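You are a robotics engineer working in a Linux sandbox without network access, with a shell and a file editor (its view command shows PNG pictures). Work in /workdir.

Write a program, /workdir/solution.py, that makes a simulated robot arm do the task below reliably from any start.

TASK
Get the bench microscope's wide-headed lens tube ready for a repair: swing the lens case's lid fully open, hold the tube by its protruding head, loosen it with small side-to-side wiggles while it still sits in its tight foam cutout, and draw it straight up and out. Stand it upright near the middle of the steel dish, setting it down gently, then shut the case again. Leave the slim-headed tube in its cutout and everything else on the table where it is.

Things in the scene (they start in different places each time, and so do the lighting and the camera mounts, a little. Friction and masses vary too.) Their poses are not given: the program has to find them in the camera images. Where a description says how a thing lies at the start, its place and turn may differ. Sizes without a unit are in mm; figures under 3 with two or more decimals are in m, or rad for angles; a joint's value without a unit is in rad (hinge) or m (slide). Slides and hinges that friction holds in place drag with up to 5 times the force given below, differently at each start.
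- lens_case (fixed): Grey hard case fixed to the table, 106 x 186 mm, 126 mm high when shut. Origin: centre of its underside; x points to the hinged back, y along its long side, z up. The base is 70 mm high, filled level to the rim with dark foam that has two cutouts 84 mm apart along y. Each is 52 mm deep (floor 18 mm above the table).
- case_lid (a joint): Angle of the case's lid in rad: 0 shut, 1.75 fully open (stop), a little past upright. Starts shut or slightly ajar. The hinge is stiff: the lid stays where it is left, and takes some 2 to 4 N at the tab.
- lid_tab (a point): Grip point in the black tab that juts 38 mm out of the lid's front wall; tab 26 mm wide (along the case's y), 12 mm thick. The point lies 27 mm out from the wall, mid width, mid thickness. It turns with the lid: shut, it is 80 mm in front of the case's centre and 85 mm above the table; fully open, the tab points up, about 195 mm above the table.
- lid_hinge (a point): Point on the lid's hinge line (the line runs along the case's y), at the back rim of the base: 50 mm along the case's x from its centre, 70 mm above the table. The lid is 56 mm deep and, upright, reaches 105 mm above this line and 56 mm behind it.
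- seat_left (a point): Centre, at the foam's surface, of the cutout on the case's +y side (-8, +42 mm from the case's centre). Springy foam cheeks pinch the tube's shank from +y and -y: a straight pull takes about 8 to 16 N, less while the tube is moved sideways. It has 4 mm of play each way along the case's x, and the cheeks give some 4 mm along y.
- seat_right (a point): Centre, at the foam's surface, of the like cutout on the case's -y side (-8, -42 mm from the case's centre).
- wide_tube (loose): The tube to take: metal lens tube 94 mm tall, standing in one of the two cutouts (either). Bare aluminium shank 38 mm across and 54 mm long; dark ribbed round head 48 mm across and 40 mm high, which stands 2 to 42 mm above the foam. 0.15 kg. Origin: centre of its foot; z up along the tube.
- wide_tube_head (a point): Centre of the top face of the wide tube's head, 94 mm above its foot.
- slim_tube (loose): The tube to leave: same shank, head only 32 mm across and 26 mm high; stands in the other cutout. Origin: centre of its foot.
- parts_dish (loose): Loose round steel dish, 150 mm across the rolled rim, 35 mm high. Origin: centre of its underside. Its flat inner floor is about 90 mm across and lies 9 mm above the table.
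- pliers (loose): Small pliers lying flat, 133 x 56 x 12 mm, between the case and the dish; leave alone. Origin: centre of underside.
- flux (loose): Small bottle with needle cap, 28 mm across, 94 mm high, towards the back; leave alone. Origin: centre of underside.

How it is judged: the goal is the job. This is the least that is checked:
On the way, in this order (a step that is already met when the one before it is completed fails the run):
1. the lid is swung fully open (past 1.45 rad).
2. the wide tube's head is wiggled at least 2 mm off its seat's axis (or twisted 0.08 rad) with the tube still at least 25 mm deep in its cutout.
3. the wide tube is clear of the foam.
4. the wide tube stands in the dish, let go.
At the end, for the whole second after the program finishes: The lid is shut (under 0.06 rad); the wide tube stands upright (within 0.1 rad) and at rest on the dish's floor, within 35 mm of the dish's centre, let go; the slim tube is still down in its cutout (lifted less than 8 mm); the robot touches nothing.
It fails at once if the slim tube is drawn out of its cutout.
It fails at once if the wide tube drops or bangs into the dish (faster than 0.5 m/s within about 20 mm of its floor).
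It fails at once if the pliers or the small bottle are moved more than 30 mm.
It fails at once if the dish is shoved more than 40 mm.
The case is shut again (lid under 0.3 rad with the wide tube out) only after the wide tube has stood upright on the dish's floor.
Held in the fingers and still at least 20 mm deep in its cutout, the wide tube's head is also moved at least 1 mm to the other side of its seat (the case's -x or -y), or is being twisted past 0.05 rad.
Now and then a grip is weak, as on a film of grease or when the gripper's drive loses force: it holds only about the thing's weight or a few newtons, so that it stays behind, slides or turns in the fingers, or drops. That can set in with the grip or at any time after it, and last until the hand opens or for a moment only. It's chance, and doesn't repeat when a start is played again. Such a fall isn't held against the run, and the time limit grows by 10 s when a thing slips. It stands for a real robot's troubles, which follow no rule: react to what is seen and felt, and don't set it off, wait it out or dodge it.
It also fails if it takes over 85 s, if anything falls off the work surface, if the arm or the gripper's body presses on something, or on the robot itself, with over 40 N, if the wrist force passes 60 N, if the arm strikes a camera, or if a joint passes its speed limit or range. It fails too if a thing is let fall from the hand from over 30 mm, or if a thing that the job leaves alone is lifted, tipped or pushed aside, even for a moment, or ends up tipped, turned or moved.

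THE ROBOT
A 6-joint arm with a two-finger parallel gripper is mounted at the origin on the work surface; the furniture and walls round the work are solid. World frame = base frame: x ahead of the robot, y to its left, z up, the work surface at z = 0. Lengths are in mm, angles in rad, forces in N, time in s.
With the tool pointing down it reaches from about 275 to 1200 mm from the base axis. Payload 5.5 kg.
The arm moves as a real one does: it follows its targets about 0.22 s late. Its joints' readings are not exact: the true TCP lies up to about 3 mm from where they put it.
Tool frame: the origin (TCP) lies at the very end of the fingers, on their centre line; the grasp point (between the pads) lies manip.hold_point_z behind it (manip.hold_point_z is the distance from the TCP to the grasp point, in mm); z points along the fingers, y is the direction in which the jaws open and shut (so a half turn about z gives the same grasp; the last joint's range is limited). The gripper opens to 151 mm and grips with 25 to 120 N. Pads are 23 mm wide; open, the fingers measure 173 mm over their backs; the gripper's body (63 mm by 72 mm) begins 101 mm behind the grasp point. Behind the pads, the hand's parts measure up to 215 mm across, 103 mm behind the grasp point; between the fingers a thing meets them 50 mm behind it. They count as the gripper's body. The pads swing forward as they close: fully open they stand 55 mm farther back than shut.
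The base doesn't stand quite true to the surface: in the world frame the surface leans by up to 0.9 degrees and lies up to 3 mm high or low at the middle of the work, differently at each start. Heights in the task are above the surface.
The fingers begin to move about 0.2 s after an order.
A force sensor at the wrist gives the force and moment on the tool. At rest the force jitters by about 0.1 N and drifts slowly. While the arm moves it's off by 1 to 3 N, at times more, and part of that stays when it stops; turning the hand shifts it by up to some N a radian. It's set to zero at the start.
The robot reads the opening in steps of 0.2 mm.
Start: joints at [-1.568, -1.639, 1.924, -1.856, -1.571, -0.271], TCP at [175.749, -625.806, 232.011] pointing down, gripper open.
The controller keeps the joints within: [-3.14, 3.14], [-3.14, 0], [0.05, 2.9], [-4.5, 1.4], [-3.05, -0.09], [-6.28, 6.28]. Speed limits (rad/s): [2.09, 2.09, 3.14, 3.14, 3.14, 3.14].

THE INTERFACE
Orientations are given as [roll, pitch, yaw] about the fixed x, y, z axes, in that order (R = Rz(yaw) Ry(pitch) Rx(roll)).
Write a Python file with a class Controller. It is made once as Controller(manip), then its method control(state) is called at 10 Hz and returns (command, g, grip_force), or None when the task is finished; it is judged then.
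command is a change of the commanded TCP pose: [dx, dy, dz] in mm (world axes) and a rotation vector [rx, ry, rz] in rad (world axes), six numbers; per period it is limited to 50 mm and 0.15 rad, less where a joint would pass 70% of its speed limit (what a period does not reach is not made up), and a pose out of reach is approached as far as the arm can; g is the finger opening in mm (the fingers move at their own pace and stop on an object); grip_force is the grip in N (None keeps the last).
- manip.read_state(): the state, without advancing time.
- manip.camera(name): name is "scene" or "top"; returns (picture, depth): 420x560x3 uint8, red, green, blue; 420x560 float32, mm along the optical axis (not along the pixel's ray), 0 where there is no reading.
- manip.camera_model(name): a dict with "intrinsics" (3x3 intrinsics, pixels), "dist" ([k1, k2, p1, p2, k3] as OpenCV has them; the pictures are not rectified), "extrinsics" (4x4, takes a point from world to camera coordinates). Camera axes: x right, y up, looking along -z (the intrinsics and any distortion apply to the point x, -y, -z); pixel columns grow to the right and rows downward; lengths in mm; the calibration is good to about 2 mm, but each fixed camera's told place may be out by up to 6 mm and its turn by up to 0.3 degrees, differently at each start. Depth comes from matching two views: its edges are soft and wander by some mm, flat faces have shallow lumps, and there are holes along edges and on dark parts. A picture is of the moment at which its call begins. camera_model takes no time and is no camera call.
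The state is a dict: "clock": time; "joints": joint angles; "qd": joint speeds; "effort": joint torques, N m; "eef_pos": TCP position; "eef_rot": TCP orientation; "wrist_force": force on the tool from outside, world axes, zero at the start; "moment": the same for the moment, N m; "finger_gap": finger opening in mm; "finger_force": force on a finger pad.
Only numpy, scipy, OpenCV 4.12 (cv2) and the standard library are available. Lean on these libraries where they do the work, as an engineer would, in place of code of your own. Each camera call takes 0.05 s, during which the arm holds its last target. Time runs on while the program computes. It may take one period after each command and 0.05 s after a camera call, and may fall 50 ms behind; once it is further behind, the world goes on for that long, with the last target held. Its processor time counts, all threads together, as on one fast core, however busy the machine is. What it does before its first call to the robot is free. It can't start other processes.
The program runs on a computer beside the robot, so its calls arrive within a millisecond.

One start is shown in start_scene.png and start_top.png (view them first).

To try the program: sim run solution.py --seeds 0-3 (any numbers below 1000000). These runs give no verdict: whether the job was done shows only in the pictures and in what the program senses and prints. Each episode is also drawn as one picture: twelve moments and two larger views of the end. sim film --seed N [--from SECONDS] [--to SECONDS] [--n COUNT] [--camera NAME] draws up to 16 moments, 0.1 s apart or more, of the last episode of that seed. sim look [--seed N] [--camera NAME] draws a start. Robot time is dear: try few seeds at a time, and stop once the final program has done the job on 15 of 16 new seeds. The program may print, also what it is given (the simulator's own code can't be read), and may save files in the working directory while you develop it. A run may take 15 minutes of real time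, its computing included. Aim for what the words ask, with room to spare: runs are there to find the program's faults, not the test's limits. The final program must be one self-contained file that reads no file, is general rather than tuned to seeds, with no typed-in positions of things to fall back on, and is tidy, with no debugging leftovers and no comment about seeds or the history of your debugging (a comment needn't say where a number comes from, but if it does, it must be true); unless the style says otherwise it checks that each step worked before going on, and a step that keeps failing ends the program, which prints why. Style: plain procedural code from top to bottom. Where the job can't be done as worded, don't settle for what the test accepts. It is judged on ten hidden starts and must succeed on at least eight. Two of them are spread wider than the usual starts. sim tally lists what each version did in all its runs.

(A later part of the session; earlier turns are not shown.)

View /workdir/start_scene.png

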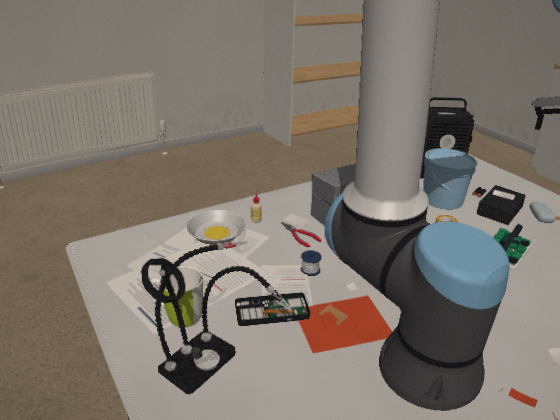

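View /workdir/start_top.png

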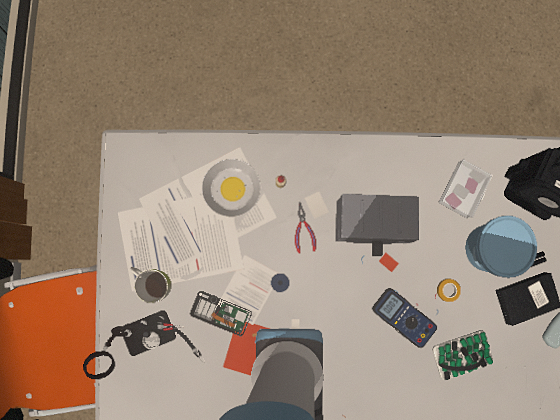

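View /workdir/pics/film_12_0.png

```bash
cd /workdir; python3 -c "import matplotlib; print(matplotlib.__version__)"; cat > lg.py <<'E'
from solution import *
import pickle,sys,re
np.set_printoptions(suppress=True,linewidth=220,precision=1,floatmode='fixed',sign=' ')
D=pickle.load(open(sys.argv[1],'rb'));case=D['case'];pat=sys.argv[2]
last=None
for st,pos,rot,gap,grip,z,name in D['log']:
    if pat=='-':
        if name!=last: print('%.1f'%st['clock'],name,st['joints'])
        last=name
    elif re.search(pat,name):
        R=Rotation.from_euler('xyz',st['eef_rot']).as_matrix();t=case.rot.T@R[:,2]
        f=(st['wrist_force']-z)@case.rot
        p=to_local(case,st['eef_pos']-19*R[:,2]);a=p-HINGE;ang=np.arctan2(a[2],-a[0])-np.arctan2(15,131);rad=a*[1,0,1]/np.hypot(a[0],a[2])
        print('%.1f'%st['clock'],name[-22:],p,'tilt %.2f ang %.3f r %.1f'%(np.arctan2(t[0],-t[2]),ang,np.hypot(a[0],a[2])),'F',f,'rad %.1f tan %.1f'%(f@rad,f@np.cross([0,1,0],rad)),'gap %.1f ff %.0f'%(st['finger_gap'],st['finger_force']))
E
python3 lg.py data/r_13742.pkl - ; python3 lg.py data/r_13742.pkl 'swing_lid/(grasp|swing_to|release)'
```

```bash
cd /workdir; python3 lg.py data/r_13742.pkl 'draw_tube/(grasp|wiggle|move)|stand|^release' | cut -d' ' -f1-12,18- | sed 's/tilt.*F/F/; s/rad.*gap/gap/' | tail -n +22
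```

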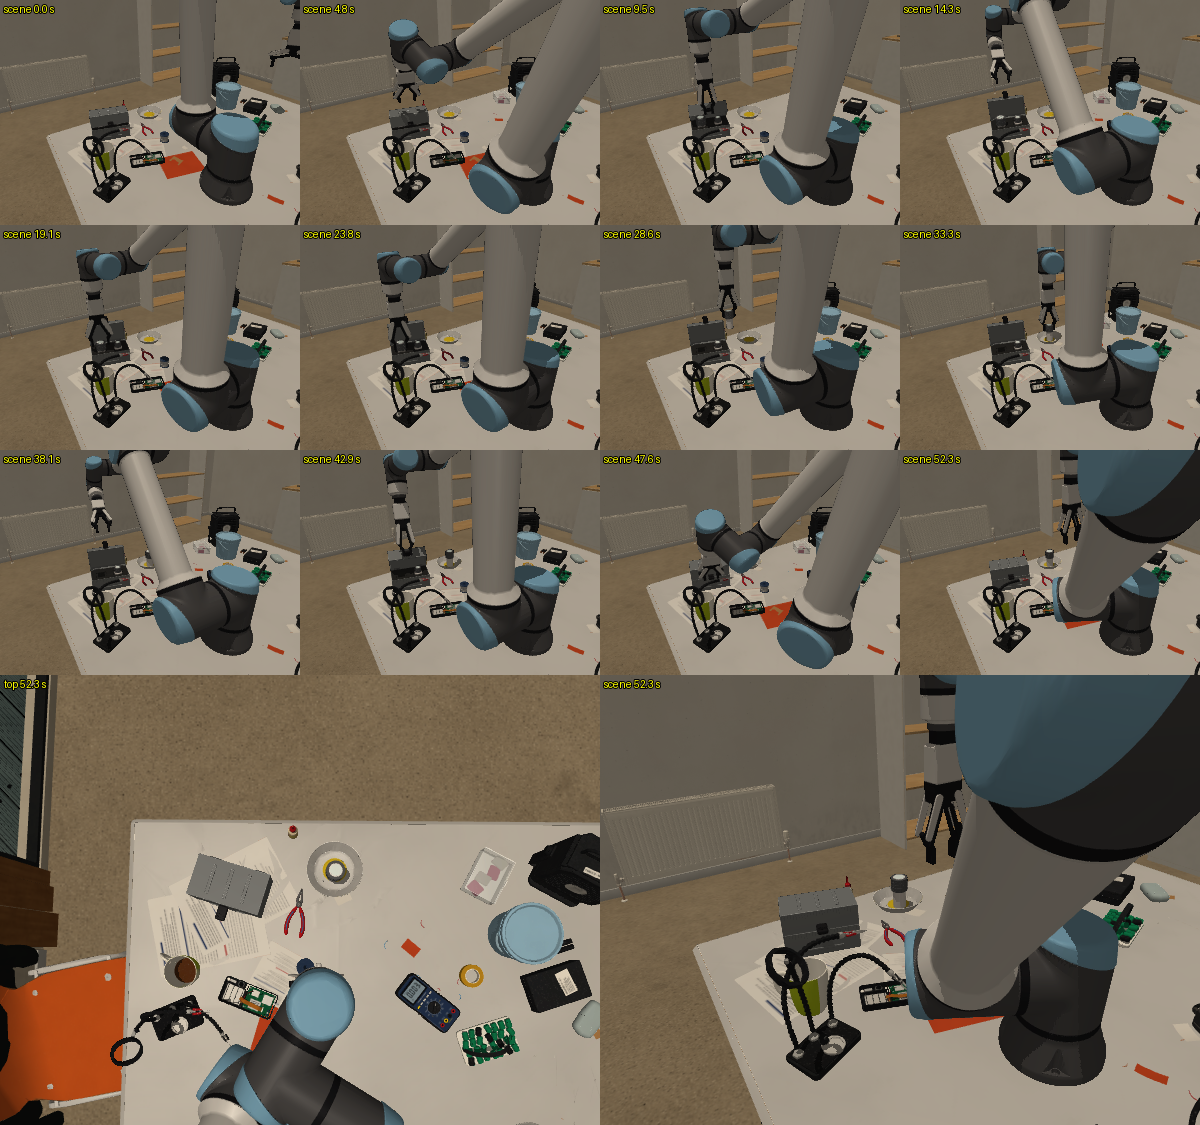

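```text
0.0 move [-1.6 -1.6  1.9 -1.9 -1.6 -0.3]
0.6 align_camera/arrive/move [-1.6 -1.6  1.9 -1.8 -1.6 -0.3]
3.0 align_camera/arrive/wait [-1.0 -2.2  2.5 -2.0 -1.0 -1.2]
3.4 swing_lid/move [-1.0 -2.2  2.5 -2.1 -1.0 -1.2]
4.3 swing_lid/arrive/move [-0.9 -2.1  2.5 -2.0 -1.3 -1.2]
5.1 swing_lid/arrive/wait [-0.8 -2.0  2.5 -2.1 -1.4 -1.1]
5.5 swing_lid/grasp/wait [-0.8 -2.0  2.5 -2.1 -1.4 -1.1]
6.0 swing_lid/grasp [-0.8 -2.0  2.5 -2.2 -1.4 -1.1]
6.5 swing_lid/grasp/wait [-0.8 -2.0  2.5 -2.2 -1.4 -1.1]
6.8 swing_lid/swing_to_stop [-0.8 -2.0  2.5 -2.2 -1.4 -1.1]
10.8 swing_lid/release/wait [-0.2 -0.9  1.3 -0.7 -2.0 -0.1]
11.2 swing_lid/move [-0.2 -0.9  1.3 -0.7 -2.0 -0.1]
12.2 swing_lid/look/move [-0.1 -0.8  1.2 -0.6 -2.0 -0.1]
12.3 swing_lid/look/arrive/move [-0.1 -0.8  1.1 -0.6 -2.0 -0.1]
14.0 swing_lid/look/arrive/wait [-0.5 -2.2  2.2 -1.5 -1.6 -0.5]
14.6 draw_tube/move [-0.5 -2.3  2.3 -1.5 -1.6 -0.5]
16.3 draw_tube/arrive/move [-0.6 -1.8  2.2 -2.0 -1.6 -0.9]
17.0 draw_tube/arrive/wait [-0.6 -1.7  2.3 -2.1 -1.6 -0.9]
17.4 draw_tube/grasp/wait [-0.6 -1.7  2.3 -2.1 -1.6 -0.9]
17.9 draw_tube/grasp [-0.6 -1.7  2.3 -2.1 -1.6 -0.9]
18.2 draw_tube/grasp/wait [-0.6 -1.7  2.3 -2.1 -1.6 -0.9]
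18.5 draw_tube/wiggle [-0.6 -1.7  2.3 -2.1 -1.6 -0.9]
23.3 draw_tube/move [-0.6 -1.7  2.3 -2.1 -1.6 -0.9]
25.6 stand_in_dish/move [-0.6 -1.8  2.2 -1.9 -1.6 -0.9]
27.1 stand_in_dish/arrive/move [ 0.1 -1.7  2.1 -1.9 -1.6 -0.2]
27.7 stand_in_dish/arrive/wait [ 0.1 -1.7  2.2 -2.0 -1.6 -0.1]
28.2 stand_in_dish [ 0.1 -1.6  2.2 -2.1 -1.6 -0.1]
32.6 release/wait [ 0.1 -1.6  2.2 -2.2 -1.6 -0.1]
33.0 look/move [ 0.1 -1.6  2.2 -2.2 -1.6 -0.1]
33.9 look/arrive/move [ 0.1 -1.7  2.1 -1.9 -1.6 -0.1]
35.1 look/arrive/wait [-0.4 -2.2  2.2 -1.6 -1.6 -0.5]
35.7 swing_lid/move [-0.5 -2.3  2.3 -1.5 -1.6 -0.5]
38.2 swing_lid/arrive/move [-0.1 -0.8  1.1 -0.6 -2.0 -0.1]
39.0 swing_lid/arrive/wait [-0.2 -0.8  1.3 -0.7 -2.0 -0.1]
39.4 swing_lid/grasp/wait [-0.2 -0.8  1.3 -0.7 -2.0 -0.1]
39.9 swing_lid/grasp [-0.2 -0.8  1.3 -0.7 -2.0 -0.1]
40.6 swing_lid/grasp/wait [-0.2 -0.8  1.3 -0.7 -2.0 -0.1]
40.9 swing_lid/swing_to_stop [-0.2 -0.8  1.3 -0.7 -2.0 -0.1]
46.7 swing_lid/release/wait [-1.1 -2.1  2.6 -2.2 -1.2 -1.3]
47.1 swing_lid/move [-1.1 -2.1  2.6 -2.2 -1.2 -1.3]
48.4 swing_lid/look/move [-1.1 -2.3  2.4 -1.7 -1.2 -1.4]
48.5 swing_lid/look/arrive/move [-1.1 -2.3  2.4 -1.7 -1.2 -1.4]
49.4 swing_lid/look/arrive/wait [-0.6 -2.3  2.3 -1.6 -1.5 -0.7]
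50.0  [-0.5 -2.3  2.3 -1.5 -1.6 -0.5]
5.5 swing_lid/grasp/wait [-76.7   0.0 107.2] tilt 0.24 ang 0.172 r 132.0 F [ 0.0  0.0  0.0] rad 0.0 tan 0.0 gap 49.9 ff 0
5.6 swing_lid/grasp/wait [-76.6   0.0 107.0] tilt 0.24 ang 0.171 r 131.9 F [ 0.2  0.0  0.1] rad -0.2 tan 0.2 gap 49.9 ff 0
5.7 swing_lid/grasp/wait [-76.6   0.0 107.0] tilt 0.24 ang 0.170 r 131.9 F [-0.1 -0.0  0.0] rad 0.1 tan 0.0 gap 49.9 ff 0
5.8 swing_lid/grasp/wait [-76.6   0.0 106.9] tilt 0.24 ang 0.170 r 131.8 F [-0.1  0.1 -0.1] rad 0.1 tan -0.1 gap 35.7 ff 0
5.9 swing_lid/grasp/wait [-76.6   0.0 106.9] tilt 0.24 ang 0.170 r 131.8 F [ 0.1 -0.0  0.1] rad -0.1 tan 0.1 gap 32.1 ff 0
6.0 swing_lid/grasp [-76.6  -0.8 107.3] tilt 0.24 ang 0.173 r 132.0 F [-2.1 -7.9 -0.4] rad 1.9 tan -1.0 gap 25.0 ff 28
6.1 swing_lid/grasp [-76.6  -0.8 107.3] tilt 0.24 ang 0.173 r 132.0 F [-2.1 -7.7 -0.5] rad 1.9 tan -1.0 gap 25.0 ff 28
6.2 swing_lid/grasp [-76.6  -0.9 107.3] tilt 0.24 ang 0.173 r 132.0 F [-2.8 -6.9  0.6] rad 2.8 tan -0.2 gap 25.0 ff 28
6.3 swing_lid/grasp [-76.7  -0.9 107.3] tilt 0.24 ang 0.172 r 132.0 F [-3.7 -5.3  2.1] rad 4.2 tan 0.9 gap 25.0 ff 29
6.4 swing_lid/grasp [-76.6  -1.0 107.3] tilt 0.24 ang 0.172 r 132.0 F [-4.8 -3.6  3.9] rad 5.7 tan 2.4 gap 25.0 ff 29
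6.5 swing_lid/grasp/wait [-76.6  -1.0 107.3] tilt 0.24 ang 0.172 r 132.0 F [-5.5 -1.8  5.5] rad 6.8 tan 3.7 gap 25.0 ff 29
6.6 swing_lid/grasp/wait [-76.8  -1.1 107.2] tilt 0.24 ang 0.171 r 132.1 F [-8.9 -0.4  7.5] rad 10.6 tan 4.7 gap 23.6 ff 66
6.7 swing_lid/grasp/wait [-76.8  -1.1 107.2] tilt 0.24 ang 0.171 r 132.1 F [-9.1 -0.1  7.8] rad 10.9 tan 4.9 gap 23.6 ff 66
6.8 wing_lid/swing_to_stop [-76.8  -1.1 107.2] tilt 0.24 ang 0.171 r 132.1 F [-9.1  0.1  7.7] rad 10.9 tan 4.9 gap 23.6 ff 66
6.9 wing_lid/swing_to_stop [-76.8  -1.1 107.2] tilt 0.24 ang 0.171 r 132.1 F [-8.5 -0.6  6.0] rad 9.8 tan 3.3 gap 23.6 ff 66
7.0 wing_lid/swing_to_stop [-76.8  -0.9 107.3] tilt 0.24 ang 0.172 r 132.2 F [-3.5 -5.2 -3.1] rad 2.5 tan -4.0 gap 23.6 ff 64
7.1 wing_lid/swing_to_stop [-76.5  -0.9 108.4] tilt 0.23 ang 0.180 r 132.2 F [-1.1 -5.8 -4.3] rad -0.2 tan -4.4 gap 23.6 ff 64
7.2 wing_lid/swing_to_stop [-75.9  -0.9 110.3] tilt 0.21 ang 0.196 r 132.2 F [ 0.8 -5.0 -5.5] rad -2.4 tan -5.0 gap 23.6 ff 64
7.3 wing_lid/swing_to_stop [-75.0  -0.9 113.2] tilt 0.19 ang 0.219 r 132.2 F [ 2.4 -5.7 -6.3] rad -4.4 tan -5.2 gap 23.6 ff 63
7.4 wing_lid/swing_to_stop [-73.6  -0.8 116.9] tilt 0.16 ang 0.249 r 132.2 F [ 3.2 -4.9 -6.6] rad -5.4 tan -5.0 gap 23.6 ff 63
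7.5 wing_lid/swing_to_stop [-71.7  -0.8 121.5] tilt 0.12 ang 0.286 r 132.2 F [ 4.8 -4.6 -7.0] rad -7.1 tan -4.6 gap 23.6 ff 63
7.6 wing_lid/swing_to_stop [-69.2  -0.7 126.9] tilt 0.07 ang 0.331 r 132.1 F [ 4.2 -3.2 -8.2] rad -7.3 tan -5.6 gap 23.6 ff 63
7.7 wing_lid/swing_to_stop [-66.2  -0.7 132.7] tilt 0.02 ang 0.381 r 132.0 F [ 3.6 -2.6 -8.2] rad -7.1 tan -5.5 gap 23.6 ff 63
7.8 wing_lid/swing_to_stop [-62.6  -0.7 138.6] tilt -0.03 ang 0.433 r 131.9 F [ 2.9 -1.0 -7.4] rad -6.4 tan -4.8 gap 23.6 ff 63
7.9 wing_lid/swing_to_stop [-58.7  -0.6 144.4] tilt -0.09 ang 0.486 r 131.7 F [ 1.8  1.2 -8.2] rad -6.1 tan -5.7 gap 23.6 ff 63
8.0 wing_lid/swing_to_stop [-54.4  -0.5 150.1] tilt -0.14 ang 0.540 r 131.6 F [ 1.9  2.3 -7.7] rad -6.2 tan -5.0 gap 23.6 ff 63
8.1 wing_lid/swing_to_stop [-49.8  -0.5 155.6] tilt -0.20 ang 0.595 r 131.4 F [ 0.4  4.1 -8.3] rad -5.7 tan -6.1 gap 23.6 ff 64
8.2 wing_lid/swing_to_stop [-44.8  -0.4 160.8] tilt -0.25 ang 0.650 r 131.3 F [ 0.6  3.1 -8.7] rad -6.4 tan -5.9 gap 23.6 ff 63
8.3 wing_lid/swing_to_stop [-39.6  -0.4 165.7] tilt -0.31 ang 0.705 r 131.1 F [-0.2  4.0 -9.2] rad -6.6 tan -6.4 gap 23.6 ff 63
8.4 wing_lid/swing_to_stop [-34.1  -0.3 170.4] tilt -0.36 ang 0.760 r 131.0 F [-0.4  4.3 -9.5] rad -7.0 tan -6.4 gap 23.6 ff 63
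8.5 wing_lid/swing_to_stop [-28.3  -0.2 174.8] tilt -0.42 ang 0.815 r 130.8 F [ -0.2   4.3 -11.2] rad -8.8 tan -6.9 gap 23.6 ff 63
8.6 wing_lid/swing_to_stop [-22.3  -0.2 178.8] tilt -0.47 ang 0.870 r 130.6 F [ -0.7   4.6 -12.1] rad -9.7 tan -7.3 gap 23.6 ff 63
8.7 wing_lid/swing_to_stop [-16.1  -0.1 182.5] tilt -0.53 ang 0.926 r 130.5 F [ -1.6   4.8 -12.8] rad -10.3 tan -7.9 gap 23.6 ff 63
8.8 wing_lid/swing_to_stop [ -9.6  -0.0 185.9] tilt -0.58 ang 0.981 r 130.3 F [ -1.5   4.3 -13.3] rad -11.1 tan -7.4 gap 23.6 ff 63
8.9 wing_lid/swing_to_stop [ -3.0   0.0 188.8] tilt -0.64 ang 1.037 r 130.1 F [ -3.0   4.1 -14.0] rad -11.6 tan -8.5 gap 23.6 ff 63
9.0 wing_lid/swing_to_stop [   3.7    0.1  191.4] tilt -0.69 ang 1.093 r 129.9 F [ -3.6   4.1 -14.7] rad -12.4 tan -8.6 gap 23.6 ff 63
9.1 wing_lid/swing_to_stop [  10.6    0.2  193.6] tilt -0.75 ang 1.149 r 129.8 F [ -4.1   4.3 -15.3] rad -13.3 tan -8.6 gap 23.6 ff 63
9.2 wing_lid/swing_to_stop [  17.7    0.2  195.5] tilt -0.80 ang 1.205 r 129.6 F [ -5.2   4.4 -15.7] rad -13.9 tan -8.9 gap 23.6 ff 63
9.3 wing_lid/swing_to_stop [  24.8    0.2  196.9] tilt -0.86 ang 1.261 r 129.4 F [ -6.1   4.5 -16.3] rad -14.8 tan -9.1 gap 23.6 ff 62
9.4 wing_lid/swing_to_stop [  32.0    0.3  197.9] tilt -0.91 ang 1.317 r 129.2 F [ -7.4   3.6 -16.5] rad -15.3 tan -9.7 gap 23.6 ff 62
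9.5 wing_lid/swing_to_stop [  39.2    0.3  198.5] tilt -0.97 ang 1.373 r 129.0 F [ -8.6   4.5 -17.1] rad -16.4 tan -10.0 gap 23.6 ff 62
9.6 wing_lid/swing_to_stop [  46.5    0.4  198.7] tilt -1.02 ang 1.429 r 128.8 F [ -9.3   4.2 -16.7] rad -16.5 tan -9.8 gap 23.6 ff 62
9.7 wing_lid/swing_to_stop [  53.6    0.4  198.5] tilt -1.08 ang 1.485 r 128.6 F [-10.2   3.3 -16.4] rad -16.7 tan -9.8 gap 23.6 ff 62
9.8 wing_lid/swing_to_stop [  60.2    0.4  198.0] tilt -1.12 ang 1.536 r 128.4 F [-10.9   3.6 -14.9] rad -15.7 tan -9.7 gap 23.6 ff 62
9.9 wing_lid/swing_to_stop [  65.6    0.4  197.3] tilt -1.17 ang 1.579 r 128.2 F [-11.6   3.2 -14.8] rad -16.2 tan -9.7 gap 23.6 ff 62
10.0 wing_lid/swing_to_stop [  69.9    0.4  196.6] tilt -1.20 ang 1.613 r 128.2 F [-12.4   3.3 -14.4] rad -16.1 tan -10.0 gap 23.6 ff 62
10.1 wing_lid/swing_to_stop [  73.3    0.5  195.9] tilt -1.22 ang 1.640 r 128.0 F [-12.3   2.9 -13.2] rad -15.3 tan -9.7 gap 23.6 ff 62
10.2 wing_lid/swing_to_stop [  75.8    0.5  195.3] tilt -1.24 ang 1.660 r 128.0 F [-13.0   3.0 -11.8] rad -14.2 tan -10.4 gap 23.6 ff 62
10.3 wing_lid/swing_to_stop [  77.7    0.5  194.8] tilt -1.26 ang 1.675 r 127.9 F [-12.3   2.3 -10.8] rad -13.2 tan -9.7 gap 23.6 ff 62
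10.4 wing_lid/swing_to_stop [  79.1    0.5  194.5] tilt -1.27 ang 1.687 r 127.8 F [-12.5   2.2  -9.6] rad -12.2 tan -10.0 gap 23.6 ff 62
10.5 wing_lid/swing_to_stop [  80.1    0.5  194.1] tilt -1.28 ang 1.695 r 127.7 F [-12.1   2.2  -8.2] rad -10.8 tan -9.9 gap 23.6 ff 62
10.6 wing_lid/swing_to_stop [  80.9    0.5  193.9] tilt -1.28 ang 1.701 r 127.7 F [-16.9   2.1  -7.6] rad -11.4 tan -14.6 gap 23.6 ff 62
10.7 wing_lid/swing_to_stop [  81.1    0.5  193.8] tilt -1.29 ang 1.703 r 127.7 F [-25.9   0.9  -4.8] rad -10.9 tan -23.9 gap 23.6 ff 62
10.8 swing_lid/release/wait [  81.2    0.5  193.8] tilt -1.29 ang 1.703 r 127.7 F [-28.8   0.2  -1.6] rad -8.6 tan -27.5 gap 23.6 ff 62
10.9 swing_lid/release/wait [  81.0    0.5  193.8] tilt -1.30 ang 1.702 r 127.6 F [-15.5   0.1   0.1] rad -3.6 tan -15.1 gap 23.6 ff 64
11.0 swing_lid/release/wait [  80.8    0.5  193.9] tilt -1.30 ang 1.700 r 127.6 F [-6.7 -0.5 -0.1] rad -1.7 tan -6.5 gap 23.6 ff 65
11.1 swing_lid/release/wait [  80.8    0.5  193.7] tilt -1.30 ang 1.701 r 127.5 F [ 0.4  0.0 -0.7] rad -0.6 tan 0.5 gap 37.8 ff 0
39.4 swing_lid/grasp/wait [  88.4    0.0  196.3] tilt -1.34 ang 1.752 r 132.0 F [ 0.0  0.0  0.0] rad 0.0 tan 0.0 gap 49.9 ff 0
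39.5 swing_lid/grasp/wait [  88.2    0.0  196.3] tilt -1.34 ang 1.751 r 131.9 F [-0.0  0.1  0.0] rad 0.0 tan -0.0 gap 49.9 ff 0
39.6 swing_lid/grasp/wait [  88.1    0.0  196.2] tilt -1.34 ang 1.750 r 131.9 F [-0.0  0.1  0.0] rad 0.0 tan -0.0 gap 49.9 ff 0
39.7 swing_lid/grasp/wait [  88.1    0.0  196.2] tilt -1.34 ang 1.750 r 131.8 F [-0.0  0.1  0.0] rad 0.0 tan -0.0 gap 35.7 ff 0
39.8 swing_lid/grasp/wait [  88.1    0.0  196.2] tilt -1.34 ang 1.750 r 131.8 F [ 0.0  0.1  0.0] rad 0.0 tan 0.0 gap 32.1 ff 0
39.9 swing_lid/grasp [  88.1    0.3  196.4] tilt -1.34 ang 1.750 r 132.0 F [ 0.8  3.6  1.9] rad 2.0 tan 0.2 gap 24.8 ff 26
40.0 swing_lid/grasp [  88.1    0.3  196.3] tilt -1.34 ang 1.750 r 132.0 F [ 1.6  3.6  2.0] rad 2.4 tan 0.9 gap 24.8 ff 26
40.1 swing_lid/grasp [  88.1    0.3  196.3] tilt -1.34 ang 1.750 r 132.0 F [ 1.7  3.3  2.1] rad 2.5 tan 1.0 gap 24.8 ff 26
40.2 swing_lid/grasp [  88.1    0.4  196.3] tilt -1.34 ang 1.750 r 132.0 F [ 1.8  3.1  2.2] rad 2.6 tan 1.1 gap 24.8 ff 26
40.3 swing_lid/grasp [  88.1    0.4  196.3] tilt -1.34 ang 1.750 r 132.0 F [ 2.0  2.8  2.1] rad 2.6 tan 1.3 gap 24.8 ff 26
40.4 swing_lid/grasp [  88.1    0.4  196.3] tilt -1.34 ang 1.750 r 132.0 F [ 2.0  2.4  2.1] rad 2.6 tan 1.3 gap 24.8 ff 26
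40.5 swing_lid/grasp [  88.1    0.4  196.3] tilt -1.34 ang 1.750 r 132.0 F [ 2.0  2.1  2.2] rad 2.6 tan 1.3 gap 24.8 ff 26
40.6 swing_lid/grasp/wait [  88.1    0.5  196.3] tilt -1.34 ang 1.750 r 132.0 F [ 1.9  1.6  2.2] rad 2.7 tan 1.2 gap 24.8 ff 26
40.7 swing_lid/grasp/wait [  88.1    0.5  196.5] tilt -1.34 ang 1.750 r 132.1 F [ 2.7  1.5  4.6] rad 5.2 tan 1.2 gap 22.8 ff 64
40.8 swing_lid/grasp/wait [  88.1    0.5  196.5] tilt -1.34 ang 1.750 r 132.1 F [ 2.8  1.3  4.7] rad 5.3 tan 1.4 gap 22.8 ff 64
40.9 wing_lid/swing_to_stop [  88.1    0.5  196.5] tilt -1.34 ang 1.750 r 132.1 F [ 2.7  1.1  4.6] rad 5.2 tan 1.3 gap 22.8 ff 64
41.0 wing_lid/swing_to_stop [  88.1    0.5  196.5] tilt -1.34 ang 1.750 r 132.1 F [ 5.3  1.1  5.3] rad 6.6 tan 3.5 gap 22.8 ff 65
41.1 wing_lid/swing_to_stop [  87.9    0.4  196.6] tilt -1.34 ang 1.747 r 132.1 F [ 8.0  0.8  5.4] rad 7.5 tan 6.1 gap 22.8 ff 65
41.2 wing_lid/swing_to_stop [  86.8    0.4  196.9] tilt -1.33 ang 1.739 r 132.1 F [ 8.2  0.5  5.6] rad 7.7 tan 6.3 gap 22.8 ff 65
41.3 wing_lid/swing_to_stop [  84.8    0.5  197.5] tilt -1.31 ang 1.723 r 132.1 F [ 8.0  1.1  5.9] rad 7.8 tan 6.2 gap 22.8 ff 65
41.4 wing_lid/swing_to_stop [  81.9    0.5  198.3] tilt -1.29 ang 1.700 r 132.2 F [ 7.7  0.9  6.5] rad 8.2 tan 5.9 gap 22.8 ff 65
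41.5 wing_lid/swing_to_stop [  77.9    0.5  199.4] tilt -1.26 ang 1.669 r 132.3 F [ 7.3  0.8  7.7] rad 9.0 tan 5.5 gap 22.8 ff 65
41.6 wing_lid/swing_to_stop [  72.9    0.5  200.5] tilt -1.22 ang 1.630 r 132.5 F [ 7.3  0.3  8.7] rad 9.8 tan 5.7 gap 22.8 ff 65
41.7 wing_lid/swing_to_stop [  66.9    0.5  201.5] tilt -1.17 ang 1.584 r 132.6 F [ 7.1  1.8  7.7] rad 8.6 tan 6.1 gap 22.8 ff 65
41.8 wing_lid/swing_to_stop [  60.2    0.5  202.4] tilt -1.12 ang 1.534 r 132.8 F [ 6.7  1.5  9.1] rad 9.6 tan 6.0 gap 22.8 ff 65
41.9 wing_lid/swing_to_stop [  53.2    0.5  202.9] tilt -1.07 ang 1.481 r 133.0 F [  5.8   0.6  10.4] rad 10.6 tan 5.5 gap 22.8 ff 65
42.0 wing_lid/swing_to_stop [  46.1    0.4  203.1] tilt -1.01 ang 1.427 r 133.1 F [  5.3   1.0  11.4] rad 11.2 tan 5.6 gap 22.8 ff 65
42.1 wing_lid/swing_to_stop [  38.9    0.4  202.9] tilt -0.96 ang 1.373 r 133.3 F [  3.9   0.9  12.4] rad 12.0 tan 4.9 gap 22.8 ff 65
42.2 wing_lid/swing_to_stop [  31.7    0.4  202.3] tilt -0.90 ang 1.319 r 133.5 F [  3.4   1.1  13.8] rad 13.2 tan 5.2 gap 22.8 ff 65
42.3 wing_lid/swing_to_stop [  24.5    0.4  201.3] tilt -0.85 ang 1.265 r 133.7 F [  3.1   1.0  15.1] rad 14.2 tan 5.9 gap 22.8 ff 65
42.4 wing_lid/swing_to_stop [  17.4    0.3  199.9] tilt -0.79 ang 1.211 r 133.9 F [  1.7   1.2  15.8] rad 14.9 tan 5.5 gap 22.8 ff 66
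42.5 wing_lid/swing_to_stop [  10.4    0.3  198.1] tilt -0.74 ang 1.157 r 134.1 F [  0.7   0.9  16.3] rad 15.4 tan 5.5 gap 22.8 ff 66
42.6 wing_lid/swing_to_stop [   3.5    0.2  195.9] tilt -0.68 ang 1.103 r 134.3 F [-0.6  2.3 17.9] rad 17.0 tan 5.6 gap 22.8 ff 66
42.7 wing_lid/swing_to_stop [ -3.3   0.2 193.4] tilt -0.63 ang 1.049 r 134.4 F [-2.4  1.6 18.5] rad 17.9 tan 5.1 gap 22.8 ff 66
42.8 wing_lid/swing_to_stop [ -9.9   0.2 190.5] tilt -0.57 ang 0.995 r 134.6 F [-3.2  0.7 18.2] rad 17.8 tan 5.2 gap 22.8 ff 66
42.9 wing_lid/swing_to_stop [-16.4   0.1 187.3] tilt -0.52 ang 0.941 r 134.8 F [-4.6 -0.2 17.9] rad 17.8 tan 4.8 gap 22.8 ff 66
43.0 wing_lid/swing_to_stop [-22.7   0.1 183.7] tilt -0.46 ang 0.888 r 135.0 F [-5.8 -0.6 18.2] rad 18.4 tan 4.9 gap 22.8 ff 66
43.1 wing_lid/swing_to_stop [-28.9   0.0 179.7] tilt -0.41 ang 0.834 r 135.1 F [-7.6 -1.3 18.7] rad 19.6 tan 4.8 gap 22.8 ff 66
43.2 wing_lid/swing_to_stop [-34.7  -0.0 175.5] tilt -0.36 ang 0.780 r 135.3 F [-8.7 -0.4 18.8] rad 20.1 tan 5.0 gap 22.8 ff 66
43.3 wing_lid/swing_to_stop [-40.4  -0.1 170.9] tilt -0.30 ang 0.726 r 135.5 F [-9.3 -1.3 18.4] rad 19.9 tan 5.4 gap 22.8 ff 66
43.4 wing_lid/swing_to_stop [-45.8  -0.2 166.0] tilt -0.25 ang 0.672 r 135.6 F [-10.5  -1.9  18.9] rad 20.7 tan 5.9 gap 22.8 ff 66
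43.5 wing_lid/swing_to_stop [-50.9  -0.2 160.8] tilt -0.19 ang 0.619 r 135.8 F [-11.6  -1.7  17.2] rad 20.2 tan 5.0 gap 22.8 ff 66
43.6 wing_lid/swing_to_stop [-55.7  -0.3 155.4] tilt -0.14 ang 0.565 r 135.9 F [-12.7  -2.5  16.9] rad 20.5 tan 5.2 gap 22.8 ff 66
43.7 wing_lid/swing_to_stop [-60.3  -0.4 149.7] tilt -0.08 ang 0.512 r 136.1 F [-12.5  -4.1  16.2] rad 19.6 tan 5.8 gap 22.8 ff 66
43.8 wing_lid/swing_to_stop [-64.5  -0.4 143.8] tilt -0.03 ang 0.459 r 136.2 F [-13.4  -3.9  15.7] rad 19.8 tan 6.0 gap 22.8 ff 66
43.9 wing_lid/swing_to_stop [-68.4  -0.5 137.6] tilt 0.03 ang 0.405 r 136.3 F [-13.9  -4.9  14.3] rad 19.1 tan 5.5 gap 22.8 ff 66
44.0 wing_lid/swing_to_stop [-71.9  -0.5 131.3] tilt 0.08 ang 0.352 r 136.4 F [-13.6  -5.3  13.7] rad 18.3 tan 6.1 gap 22.8 ff 66
44.1 wing_lid/swing_to_stop [-75.0  -0.6 124.9] tilt 0.14 ang 0.299 r 136.5 F [-14.6  -7.0  12.6] rad 18.4 tan 5.7 gap 22.8 ff 66
44.2 wing_lid/swing_to_stop [-77.6  -0.7 118.9] tilt 0.19 ang 0.252 r 136.6 F [-14.5  -7.2  11.4] rad 17.6 tan 5.4 gap 22.8 ff 66
44.3 wing_lid/swing_to_stop [-79.5  -0.8 113.8] tilt 0.23 ang 0.212 r 136.7 F [-15.7  -6.7  10.5] rad 18.2 tan 5.0 gap 22.8 ff 66
44.4 wing_lid/swing_to_stop [-80.9  -0.9 109.7] tilt 0.26 ang 0.180 r 136.8 F [-14.6  -6.2   9.9] rad 16.9 tan 5.2 gap 22.8 ff 66
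44.5 wing_lid/swing_to_stop [-81.9  -1.0 106.4] tilt 0.29 ang 0.156 r 136.8 F [-13.6  -5.4   9.4] rad 15.6 tan 5.4 gap 22.8 ff 65
44.6 wing_lid/swing_to_stop [-82.6  -1.1 104.0] tilt 0.31 ang 0.137 r 136.9 F [-12.3  -5.2   8.6] rad 14.1 tan 5.3 gap 22.8 ff 65
44.7 wing_lid/swing_to_stop [-83.1  -1.1 102.2] tilt 0.32 ang 0.124 r 136.9 F [-11.0  -5.1   7.7] rad 12.5 tan 4.9 gap 22.8 ff 65
44.8 wing_lid/swing_to_stop [-83.4  -1.2 100.8] tilt 0.34 ang 0.113 r 137.0 F [-9.0 -4.7  7.1] rad 10.4 tan 4.9 gap 22.8 ff 65
44.9 wing_lid/swing_to_stop [-83.7  -1.2  99.8] tilt 0.34 ang 0.105 r 137.0 F [-7.0 -4.9  6.7] rad 8.3 tan 5.0 gap 22.8 ff 65
45.0 wing_lid/swing_to_stop [-83.9  -1.2  99.0] tilt 0.35 ang 0.099 r 137.1 F [-5.4 -4.4  6.0] rad 6.6 tan 4.8 gap 22.8 ff 65
45.1 wing_lid/swing_to_stop [-84.1  -1.3  98.4] tilt 0.36 ang 0.095 r 137.1 F [-4.1 -3.8  6.0] rad 5.2 tan 5.0 gap 22.8 ff 65
45.2 wing_lid/swing_to_stop [-84.3  -1.3  97.9] tilt 0.36 ang 0.091 r 137.1 F [-2.7 -3.5  5.7] rad 3.8 tan 5.0 gap 22.8 ff 65
45.3 wing_lid/swing_to_stop [-84.4  -1.3  97.3] tilt 0.37 ang 0.087 r 137.1 F [-1.9 -3.2  5.5] rad 2.9 tan 5.0 gap 22.8 ff 65
45.4 wing_lid/swing_to_stop [-84.5  -1.3  96.8] tilt 0.37 ang 0.083 r 137.2 F [-1.0 -3.1  5.5] rad 2.0 tan 5.2 gap 22.8 ff 64
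45.5 wing_lid/swing_to_stop [-84.6  -1.4  96.3] tilt 0.37 ang 0.079 r 137.2 F [-0.8 -2.8  5.4] rad 1.8 tan 5.1 gap 22.8 ff 64
45.6 wing_lid/swing_to_stop [-84.7  -1.4  95.8] tilt 0.38 ang 0.075 r 137.2 F [-0.6 -2.9  5.1] rad 1.6 tan 4.9 gap 22.8 ff 64
45.7 wing_lid/swing_to_stop [-84.8  -1.4  95.2] tilt 0.38 ang 0.071 r 137.2 F [-0.8 -2.6  5.1] rad 1.7 tan 4.8 gap 22.8 ff 64
45.8 wing_lid/swing_to_stop [-84.9  -1.4  94.7] tilt 0.39 ang 0.067 r 137.2 F [-0.7 -2.4  5.1] rad 1.7 tan 4.9 gap 22.8 ff 64
45.9 wing_lid/swing_to_stop [-85.0  -1.4  94.2] tilt 0.39 ang 0.063 r 137.2 F [-0.8 -2.2  5.3] rad 1.7 tan 5.0 gap 22.8 ff 64
46.0 wing_lid/swing_to_stop [-85.1  -1.4  93.6] tilt 0.39 ang 0.059 r 137.2 F [-0.7 -1.8  5.3] rad 1.6 tan 5.1 gap 22.8 ff 64
46.1 wing_lid/swing_to_stop [-85.2  -1.5  93.1] tilt 0.40 ang 0.055 r 137.2 F [-0.9 -1.6  5.2] rad 1.8 tan 5.0 gap 22.8 ff 64
46.2 wing_lid/swing_to_stop [-85.3  -1.5  92.6] tilt 0.40 ang 0.051 r 137.2 F [-1.2 -1.5  5.3] rad 2.1 tan 5.0 gap 22.8 ff 64
46.3 wing_lid/swing_to_stop [-85.4  -1.5  92.0] tilt 0.41 ang 0.047 r 137.2 F [-1.1 -1.4  5.4] rad 2.0 tan 5.2 gap 22.8 ff 64
46.4 wing_lid/swing_to_stop [-85.5  -1.5  91.5] tilt 0.41 ang 0.043 r 137.2 F [-1.0 -1.3  5.3] rad 1.8 tan 5.0 gap 22.8 ff 64
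46.5 wing_lid/swing_to_stop [-85.6  -1.5  91.0] tilt 0.41 ang 0.039 r 137.2 F [-1.7 -0.4  7.8] rad 2.9 tan 7.5 gap 22.8 ff 65
46.6 wing_lid/swing_to_stop [-85.6  -1.6  90.8] tilt 0.42 ang 0.038 r 137.2 F [-10.1   7.8  22.1] rad 13.3 tan 20.3 gap 22.8 ff 67
46.7 swing_lid/release/wait [-85.6  -1.8  90.7] tilt 0.42 ang 0.037 r 137.1 F [-15.4  13.9  31.0] rad 19.9 tan 28.3 gap 22.8 ff 69
46.8 swing_lid/release/wait [-85.6  -1.7  90.8] tilt 0.42 ang 0.038 r 137.2 F [-8.6  9.2 17.8] rad 11.2 tan 16.3 gap 22.8 ff 67
46.9 swing_lid/release/wait [-85.6  -1.7  91.0] tilt 0.42 ang 0.039 r 137.2 F [-2.7  4.4  7.4] rad 3.8 tan 6.9 gap 22.8 ff 65
47.0 swing_lid/release/wait [-85.7  -1.6  90.9] tilt 0.43 ang 0.039 r 137.3 F [-0.4 -0.0  1.0] rad 0.5 tan 1.0 gap 37.2 ff 0
Traceback (most recent call last):
  File "<string>", line 1, in <module>
    import matplotlib; print(matplotlib.__version__)
    ^^^^^^^^^^^^^^^^^
ModuleNotFoundError: No module named 'matplotlib'
```

```text
17.9 draw_tube/grasp [ -7.9 -42.3  94.6] tilt 0.00 ang 0.288 r 4.2] gap 47.0 ff 26
18.0 draw_tube/grasp [ -7.9 -42.3  94.6] tilt 0.00 ang 0.288 r 4.6] gap 47.0 ff 26
18.1 draw_tube/grasp [ -7.9 -42.3  94.6] tilt 0.00 ang 0.288 r 4.7] gap 47.0 ff 26
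18.2 draw_tube/grasp/wait [ -7.9 -42.3  94.6] tilt 0.00 ang 0.288 r 4.8] gap 47.0 ff 26
18.3 draw_tube/grasp/wait [ -7.9 -42.5  94.9] tilt 0.00 ang 0.292 r  9.6] gap 46.1 ff 62
18.4 draw_tube/grasp/wait [ -7.9 -42.5  94.9] tilt 0.00 ang 0.292 r  9.7] gap 46.1 ff 62
18.5 draw_tube/wiggle [ -7.9 -42.5  94.9] tilt 0.00 ang 0.292 r  9.8] gap 46.1 ff 62
18.6 draw_tube/wiggle [ -7.8 -42.4  94.9] tilt 0.00 ang 0.292 r 8.6] gap 46.1 ff 62
18.7 draw_tube/wiggle [ -7.8 -42.0  94.9] tilt 0.00 ang 0.292 r 5.4] gap 46.1 ff 62
18.8 draw_tube/wiggle [ -7.9 -40.9  94.9] tilt 0.00 ang 0.292 r 3.5] gap 46.1 ff 62
18.9 draw_tube/wiggle [ -7.8 -40.1  94.9] tilt 0.00 ang 0.292 r 2.2] gap 46.1 ff 62
19.0 draw_tube/wiggle [ -7.8 -39.8  94.9] tilt 0.00 ang 0.292 r 1.6] gap 45.9 ff 62
19.1 draw_tube/wiggle [ -7.9 -40.1  94.9] tilt 0.00 ang 0.292 r 5.8] gap 45.9 ff 62
19.2 draw_tube/wiggle [ -7.9 -41.1  94.9] tilt 0.00 ang 0.292 r 8.4] gap 45.9 ff 62
19.3 draw_tube/wiggle [ -7.9 -42.5  94.9] tilt 0.00 ang 0.292 r 11.7] gap 45.9 ff 62
19.4 draw_tube/wiggle [ -7.8 -43.8  94.9] tilt 0.00 ang 0.292 r 15.4] gap 45.9 ff 62
19.5 draw_tube/wiggle [ -7.8 -44.8  94.9] tilt 0.00 ang 0.292 r 18.0] gap 45.9 ff 63
19.6 draw_tube/wiggle [ -7.8 -45.2  94.9] tilt 0.00 ang 0.292 r 18.7] gap 45.9 ff 63
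19.7 draw_tube/wiggle [ -7.8 -44.9  94.9] tilt 0.00 ang 0.292 r 12.9] gap 46.1 ff 63
19.8 draw_tube/wiggle [ -7.8 -44.1  94.9] tilt 0.00 ang 0.292 r 9.0] gap 46.1 ff 62
19.9 draw_tube/wiggle [ -7.8 -42.7  94.9] tilt 0.00 ang 0.292 r 6.6] gap 46.1 ff 62
20.0 draw_tube/wiggle [ -7.8 -41.2  94.9] tilt 0.00 ang 0.292 r 3.8] gap 46.1 ff 62
20.1 draw_tube/wiggle [ -7.8 -40.2  94.9] tilt 0.00 ang 0.293 r 2.1] gap 46.1 ff 62
20.2 draw_tube/wiggle [ -7.8 -39.8  94.9] tilt 0.00 ang 0.293 r 1.6] gap 46.1 ff 62
20.3 draw_tube/wiggle [ -7.9 -40.1  94.9] tilt 0.00 ang 0.292 r 5.7] gap 45.9 ff 62
20.4 draw_tube/wiggle [ -7.9 -41.1  94.9] tilt 0.00 ang 0.292 r 7.9] gap 45.9 ff 62
20.5 draw_tube/wiggle [ -7.9 -42.5  94.9] tilt 0.00 ang 0.292 r 12.0] gap 45.9 ff 62
20.6 draw_tube/wiggle [ -7.8 -43.9  94.9] tilt 0.00 ang 0.292 r 15.4] gap 45.9 ff 62
20.7 draw_tube/wiggle [ -7.8 -44.8  94.9] tilt 0.00 ang 0.292 r 18.2] gap 45.9 ff 63
20.8 draw_tube/wiggle [ -7.8 -45.2  94.9] tilt 0.00 ang 0.292 r 18.9] gap 45.9 ff 63
20.9 draw_tube/wiggle [ -7.8 -44.9  94.9] tilt 0.00 ang 0.292 r 12.8] gap 46.1 ff 63
21.0 draw_tube/wiggle [ -7.8 -44.2  94.9] tilt 0.00 ang 0.293 r gap 46.1 ff 62
21.1 draw_tube/wiggle [ -7.3 -43.6  94.9] tilt -0.00 ang 0.296 r gap 46.1 ff 62
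21.2 draw_tube/wiggle [ -6.4 -43.3  95.0] tilt -0.00 ang 0.302 r  16.9] gap 46.1 ff 63
21.3 draw_tube/wiggle [ -5.7 -43.2  95.0] tilt -0.00 ang 0.308 r  20.4] gap 46.1 ff 63
21.4 draw_tube/wiggle [ -5.3 -43.1  95.0] tilt -0.00 ang 0.311 r  20.0] gap 46.1 ff 63
21.5 draw_tube/wiggle [ -5.6 -43.1  95.0] tilt -0.00 ang 0.309 r  14.5] gap 46.1 ff 63
21.6 draw_tube/wiggle [ -6.3 -42.7  94.9] tilt 0.00 ang 0.303 r 6.6] gap 45.9 ff 62
21.7 draw_tube/wiggle [ -7.3 -42.6  94.9] tilt 0.00 ang 0.297 r  1.4] gap 45.9 ff 62
21.8 draw_tube/wiggle [ -8.4 -42.6  95.1] tilt 0.00 ang 0.292 r 0.5] gap 45.9 ff 62
21.9 draw_tube/wiggle [ -9.4 -42.6  95.2] tilt 0.00 ang 0.287 r 0.4] gap 45.9 ff 62
22.0 draw_tube/wiggle [ -9.8 -42.6  95.2] tilt 0.00 ang 0.284 r 0.1] gap 45.9 ff 62
22.1 draw_tube/wiggle [ -9.5 -42.5  95.2] tilt 0.00 ang 0.286 r  2.7] gap 45.9 ff 62
22.2 draw_tube/wiggle [ -8.9 -42.6  95.0] tilt 0.00 ang 0.287 r  5.2] gap 45.9 ff 62
22.3 draw_tube/wiggle [ -8.0 -42.6  94.9] tilt 0.00 ang 0.291 r 16.4] gap 45.9 ff 63
22.4 draw_tube/wiggle [ -6.8 -42.7  95.0] tilt -0.00 ang 0.300 r 2.9  22.9] gap 45.9 ff 64
22.5 draw_tube/wiggle [ -5.8 -42.8  95.0] tilt -0.00 ang 0.307 r 2.4  24.6] gap 45.9 ff 64
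22.6 draw_tube/wiggle [ -5.5 -42.8  95.0] tilt -0.00 ang 0.310 r 1.6  23.3] gap 45.9 ff 64
22.7 draw_tube/wiggle [ -5.7 -42.9  95.1] tilt -0.00 ang 0.308 r 0.0  18.3] gap 45.9 ff 63
22.8 draw_tube/wiggle [ -6.4 -42.8  95.0] tilt -0.00 ang 0.303 r 7.8] gap 45.9 ff 62
22.9 draw_tube/wiggle [ -7.4 -42.6  94.9] tilt 0.00 ang 0.296 r  1.3] gap 45.9 ff 62
23.0 draw_tube/wiggle [ -8.5 -42.6  95.1] tilt 0.00 ang 0.291 r 0.5] gap 45.9 ff 62
23.1 draw_tube/wiggle [ -9.4 -42.6  95.2] tilt 0.00 ang 0.287 r gap 45.9 ff 62
23.2 draw_tube/wiggle [ -9.8 -42.6  95.2] tilt 0.00 ang 0.285 r 0.3] gap 45.9 ff 62
23.3 draw_tube/move [ -9.5 -42.5  95.2] tilt 0.00 ang 0.286 r  2.8] gap 45.9 ff 62
23.4 draw_tube/move [ -9.0 -42.6  95.0] tilt 0.00 ang 0.288 r  4.9] gap 45.9 ff 62
23.5 draw_tube/move [ -8.5 -42.5  95.0] tilt 0.00 ang 0.290 r 3.1] gap 45.9 ff 62
23.6 draw_tube/move [ -8.5 -42.1  95.2] tilt -0.00 ang 0.292 r gap 45.9 ff 63
23.7 draw_tube/move [ -8.6 -41.6  95.9] tilt -0.00 ang 0.301 r  -3.2 -13.7] gap 45.9 ff 64
23.8 draw_tube/move [ -8.7 -41.6  97.8] tilt -0.00 ang 0.329 r  -3.7 -13.5] gap 45.9 ff 64
23.9 draw_tube/move [ -8.7 -41.6 100.6] tilt -0.00 ang 0.366 r 66.2 -13.6] gap 45.9 ff 64
24.0 draw_tube/move [ -8.7 -41.5 104.1] tilt -0.00 ang 0.412 r 67.9 -2.8 -13.7] gap 45.9 ff 64
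24.1 draw_tube/move [ -8.7 -41.6 108.2] tilt -0.00 ang 0.463 r 70.0 -13.4] gap 45.9 ff 64
24.2 draw_tube/move [ -8.7 -41.6 112.7] tilt -0.00 ang 0.515 r 72.6 -13.2] gap 45.9 ff 64
24.3 draw_tube/move [ -8.7 -41.6 117.6] tilt -0.00 ang 0.568 r 75.5 -3.8 -13.2] gap 45.9 ff 64
24.4 draw_tube/move [ -8.6 -41.6 122.6] tilt -0.00 ang 0.618 r 78.8 -3.1 -13.4] gap 45.9 ff 64
24.5 draw_tube/move [ -8.6 -41.6 127.7] tilt -0.00 ang 0.664 r 82.3 -3.0 -13.6] gap 45.9 ff 64
24.6 draw_tube/move [ -8.6 -41.6 132.7] tilt -0.00 ang 0.705 r 85.8 -2.7 -13.5] gap 45.9 ff 64
24.7 draw_tube/move [ -8.6 -41.6 137.3] tilt -0.00 ang 0.741 r 89.3 -2.5 -13.0] gap 45.9 ff 64
24.8 draw_tube/move [ -8.6 -41.6 141.6] tilt -0.00 ang 0.771 r 92.5 -2.5 -12.9] gap 45.9 ff 64
24.9 draw_tube/move [ -8.6 -41.6 145.3] tilt -0.00 ang 0.796 r 95.4 gap 45.9 ff 65
25.0 draw_tube/move [ -8.1 -41.9 149.0] tilt -0.00 ang 0.823 r 98.1 gap 45.9 ff 65
25.1 draw_tube/move [ -8.1 -42.0 151.3] tilt -0.00 ang 0.837 r 99.9 gap 45.9 ff 65
25.2 draw_tube/move [ -8.1 -41.9 153.0] tilt -0.00 ang 0.846 r 101.3 -1.9] gap 45.9 ff 65
25.3 draw_tube/move [ -8.2 -41.8 155.8] tilt -0.00 ang 0.861 r 103.7 gap 45.9 ff 65
25.4 draw_tube/move [ -8.2 -41.8 162.9] tilt -0.00 ang 0.897 r 109.6 gap 45.9 ff 65
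25.5 draw_tube/move [ -8.1 -41.9 174.5] tilt -0.00 ang 0.949 r 119.5 gap 45.9 ff 65
25.6 stand_in_dish/move [ -7.9 -42.2 187.7] tilt -0.00 ang 1.000 r 131.2 -1.3] gap 45.9 ff 65
25.7 stand_in_dish/move [ -7.7 -42.1 198.3] tilt 0.00 ang 1.034 r 140.7 -1.0 tan -0.5 gap 45.9 ff 65
25.8 stand_in_dish/move [ -7.3 -40.3 204.3] tilt 0.00 ang 1.054 r 146.0 -0.8 tan -1.0 gap 45.9 ff 65
25.9 stand_in_dish/move [ -5.6 -34.1 207.1] tilt -0.00 ang 1.071 r 147.9 -1.2 tan -0.5 gap 45.9 ff 65
26.0 stand_in_dish/move [ -2.2 -21.8 208.2] tilt -0.00 ang 1.096 r 147.7 -0.7 tan -0.9 gap 45.9 ff 65
26.1 stand_in_dish/move [  3.3  -3.0 208.6] tilt -0.00 ang 1.132 -2.2] gap 45.9 ff 65
26.2 stand_in_dish/move [  10.7   22.1  208.7] tilt -0.00 [ 0.2 -1.4 -1.9] gap 45.9 ff 65
26.3 stand_in_dish/move [  19.6   52.5  208.6] tilt -0.00 [ 0.7 -0.6 -2.1] gap 45.9 ff 65
26.4 stand_in_dish/move [  29.6   86.9  208.5] tilt -0.00 [-0.8 -0.6 -2.2] gap 45.9 ff 65
26.5 stand_in_dish/move [  40.2  124.0  208.3] tilt -0.00 ang 0.5 -0.6 -2.0] gap 45.9 ff 65
26.6 stand_in_dish/move [  50.9  162.2  208.0] tilt -0.00 ang  0.4 -3.1] gap 45.9 ff 65
26.7 stand_in_dish/move [  61.2  199.7  207.9] tilt -0.00 ang  0.5 -1.5] gap 45.9 ff 65
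26.8 stand_in_dish/move [  70.7  235.1  207.7] tilt -0.00 ang  0.2 -1.8] gap 45.9 ff 65
26.9 stand_in_dish/move [  79.0  266.8  207.6] tilt -0.00 ang  1.6 -0.8] gap 45.9 ff 65
27.0 stand_in_dish/move [  85.8  293.3  207.4] tilt -0.00 ang 0.8  1.3 -0.8] gap 45.9 ff 65
27.1 nd_in_dish/arrive/move [  90.9  313.6  207.2] tilt -0.00 ang  1.3 -1.0] gap 45.9 ff 65
27.2 nd_in_dish/arrive/move [  94.1  326.8  207.0] tilt -0.00 ang 0.5  1.2 -0.7] gap 45.9 ff 65
27.3 nd_in_dish/arrive/move [  95.9  333.8  204.4] tilt 0.00 ang 0.2  0.6  0.1] gap 45.9 ff 65
27.4 nd_in_dish/arrive/move [  97.1  336.9  196.3] tilt 0.00 ang 0.1  0.4  0.5] gap 45.9 ff 65
27.5 nd_in_dish/arrive/move [  97.9  338.0  181.6] tilt 0.00 ang -0.3  0.0] gap 45.9 ff 65
27.6 nd_in_dish/arrive/move [  98.5  338.3  162.9] tilt 0.00 ang 0.3  0.5 -1.0] gap 45.9 ff 65
27.7 nd_in_dish/arrive/wait [  98.7  338.4  144.4] tilt -0.00 ang  0.4 -2.9] gap 45.9 ff 65
27.8 nd_in_dish/arrive/wait [  98.7  338.3  130.7] tilt -0.00 ang -0.0 -2.5] gap 45.9 ff 65
27.9 nd_in_dish/arrive/wait [  98.6  338.3  123.1] tilt -0.00 ang -0.0 -2.5] gap 45.9 ff 65
28.0 nd_in_dish/arrive/wait [  98.7  338.3  119.7] tilt -0.00 ang 0.1  0.0 -1.8] gap 45.9 ff 65
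28.1 nd_in_dish/arrive/wait [  98.7  338.3  118.2] tilt -0.00 ang 0.2 -0.0 -1.6] gap 45.9 ff 65
28.2 stand_in_dish [  98.8  338.3  117.6] tilt -0.00 ang 0.0  0.0  0.0] gap 45.9 ff 65
28.3 stand_in_dish [  98.8  338.2  117.3] tilt -0.00 ang 0.0 -0.4  0.1] gap 45.9 ff 65
28.4 stand_in_dish [  98.8  338.3  116.7] tilt -0.00 ang -0.4  0.2] gap 45.9 ff 65
28.5 stand_in_dish [  98.8  338.2  115.7] tilt -0.00 ang -0.4  0.4] gap 45.9 ff 65
28.6 stand_in_dish [  98.8  338.2  114.4] tilt -0.00 ang -0.2  0.1] gap 45.9 ff 65
28.7 stand_in_dish [  98.8  338.2  113.1] tilt -0.00 ang -0.2  0.2] gap 45.9 ff 65
28.8 stand_in_dish [  98.8  338.2  111.7] tilt -0.00 ang -0.2  0.1] gap 45.9 ff 65
28.9 stand_in_dish [  98.8  338.2  110.4] tilt -0.00 ang -0.2  0.1] gap 45.9 ff 65
29.0 stand_in_dish [  98.8  338.2  109.0] tilt -0.00 ang 0.1 -0.2  0.1] gap 45.9 ff 65
29.1 stand_in_dish [  98.8  338.2  107.6] tilt -0.00 ang 0.1 -0.1 -0.1] gap 45.9 ff 65
29.2 stand_in_dish [  98.8  338.2  106.2] tilt -0.00 ang  0.0 -0.1] gap 45.9 ff 65
29.3 stand_in_dish [  98.8  338.2  104.8] tilt -0.00 ang -0.3  0.1] gap 45.9 ff 65
29.4 stand_in_dish [  98.8  338.2  103.4] tilt -0.00 ang -0.0  0.1] gap 45.9 ff 65
29.5 stand_in_dish [  98.8  338.2  102.0] tilt -0.00 ang -0.1 -0.0] gap 45.9 ff 65
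29.6 stand_in_dish [  98.8  338.2  100.6] tilt -0.00 ang -0.3  0.1] gap 45.9 ff 65
29.7 stand_in_dish [  98.8  338.2   99.2] tilt -0.00 [-0.1 -0.2  0.3] gap 45.9 ff 65
29.8 stand_in_dish [  98.8  338.2   97.8] tilt -0.00 [-0.3 -0.2 -0.1] gap 45.9 ff 65
29.9 stand_in_dish [  98.8  338.3   96.4] tilt -0.00 [-0.3 -0.5  0.2] gap 45.9 ff 65
30.0 stand_in_dish [  98.8  338.2   95.0] tilt -0.00 [-0.1 -0.2  0.0] gap 45.9 ff 65
30.1 stand_in_dish [  98.8  338.2   93.6] tilt -0.00 [-0.4 -0.1  0.1] gap 45.9 ff 65
30.2 stand_in_dish [  98.8  338.3   92.5] tilt -0.00 [-0.1  0.0 -0.1] gap 45.9 ff 65
30.3 stand_in_dish [  98.8  338.2   91.8] tilt -0.00 [-0.2 -0.0  0.0] gap 45.9 ff 65
30.4 stand_in_dish [  98.8  338.2   91.3] tilt -0.00 [ 0.1 -0.0 -0.0] gap 45.9 ff 65
30.5 stand_in_dish [  98.8  338.2   90.9] tilt -0.00 [-0.1 -0.1  0.0] gap 45.9 ff 65
30.6 stand_in_dish [  98.8  338.2   90.4] tilt -0.00 [-0.1 -0.2  0.3] gap 45.9 ff 65
30.7 stand_in_dish [  98.8  338.2   90.0] tilt -0.00 [-0.1  0.1  0.1] gap 45.9 ff 65
30.8 stand_in_dish [  98.8  338.2   89.6] tilt -0.00 [-0.2 -0.2  0.1] gap 45.9 ff 65
30.9 stand_in_dish [  98.8  338.2   89.2] tilt -0.00 [ 0.0 -0.3  0.0] gap 45.9 ff 65
31.0 stand_in_dish [  98.8  338.2   88.8] tilt -0.00 [-0.2 -0.3 -0.0] gap 45.9 ff 65
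31.1 stand_in_dish [  98.8  338.2   88.4] tilt -0.00 [-0.1 -0.2 -0.0] gap 45.9 ff 65
31.2 stand_in_dish [  98.8  338.3   88.0] tilt -0.00 [-0.2 -0.1  0.2] gap 45.9 ff 65
31.3 stand_in_dish [  98.8  338.2   87.6] tilt -0.00 [-0.2 -0.1  0.1] gap 45.9 ff 65
31.4 stand_in_dish [  98.8  338.3   87.2] tilt -0.00 [-0.2 -0.3  0.3] gap 45.9 ff 65
31.5 stand_in_dish [  98.8  338.2   86.8] tilt -0.00 [-0.2 -0.2  0.3] gap 45.9 ff 65
31.6 stand_in_dish [  98.8  338.2   86.4] tilt -0.00 [-0.3 -0.1  0.0] gap 45.9 ff 65
31.7 stand_in_dish [  98.8  338.2   86.0] tilt -0.00 [-0.5 -0.2  0.2] gap 45.9 ff 65
31.8 stand_in_dish [  98.8  338.2   85.6] tilt -0.00 [-0.5 -0.1  0.2] gap 45.9 ff 65
31.9 stand_in_dish [  98.8  338.3   85.2] tilt -0.00 [-0.2 -0.1  0.0] gap 45.9 ff 65
32.0 stand_in_dish [  98.8  338.2   84.8] tilt -0.00 [-0.2 -0.0  0.1] gap 45.9 ff 65
32.1 stand_in_dish [  98.8  338.2   84.4] tilt -0.00 [-0.2 -0.2 -0.1] gap 45.9 ff 65
32.2 stand_in_dish [  98.8  338.2   84.0] tilt -0.00 [-0.4 -0.2  0.1] gap 45.9 ff 65
32.3 stand_in_dish [  98.8  338.3   83.6] tilt -0.00 [-0.4 -0.2  0.2] gap 45.9 ff 65
32.4 stand_in_dish [  98.9  338.2   83.2] tilt -0.00 [-0.3  0.2  2.7] gap 45.9 ff 65
32.5 stand_in_dish [  99.1  338.2   83.1] tilt 0.00 [-2.2  0.5  9.1] gap 45.9 ff 66
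32.6 release/wait [  99.4  338.2   83.1] tilt 0.00 [-3.0  0.5 11.6] gap 45.9 ff 66
32.7 release/wait [  99.3  338.2   83.2] tilt 0.00 [-1.4 -0.0  5.8] gap 45.9 ff 66
32.8 release/wait [  99.2  338.2   83.3] tilt 0.00 [-0.3 -0.3  2.3] gap 45.9 ff 65
32.9 release/wait [  99.1  338.2   83.3] tilt -0.00 [-0.3 -0.2  2.3] gap 60.1 ff 0
```

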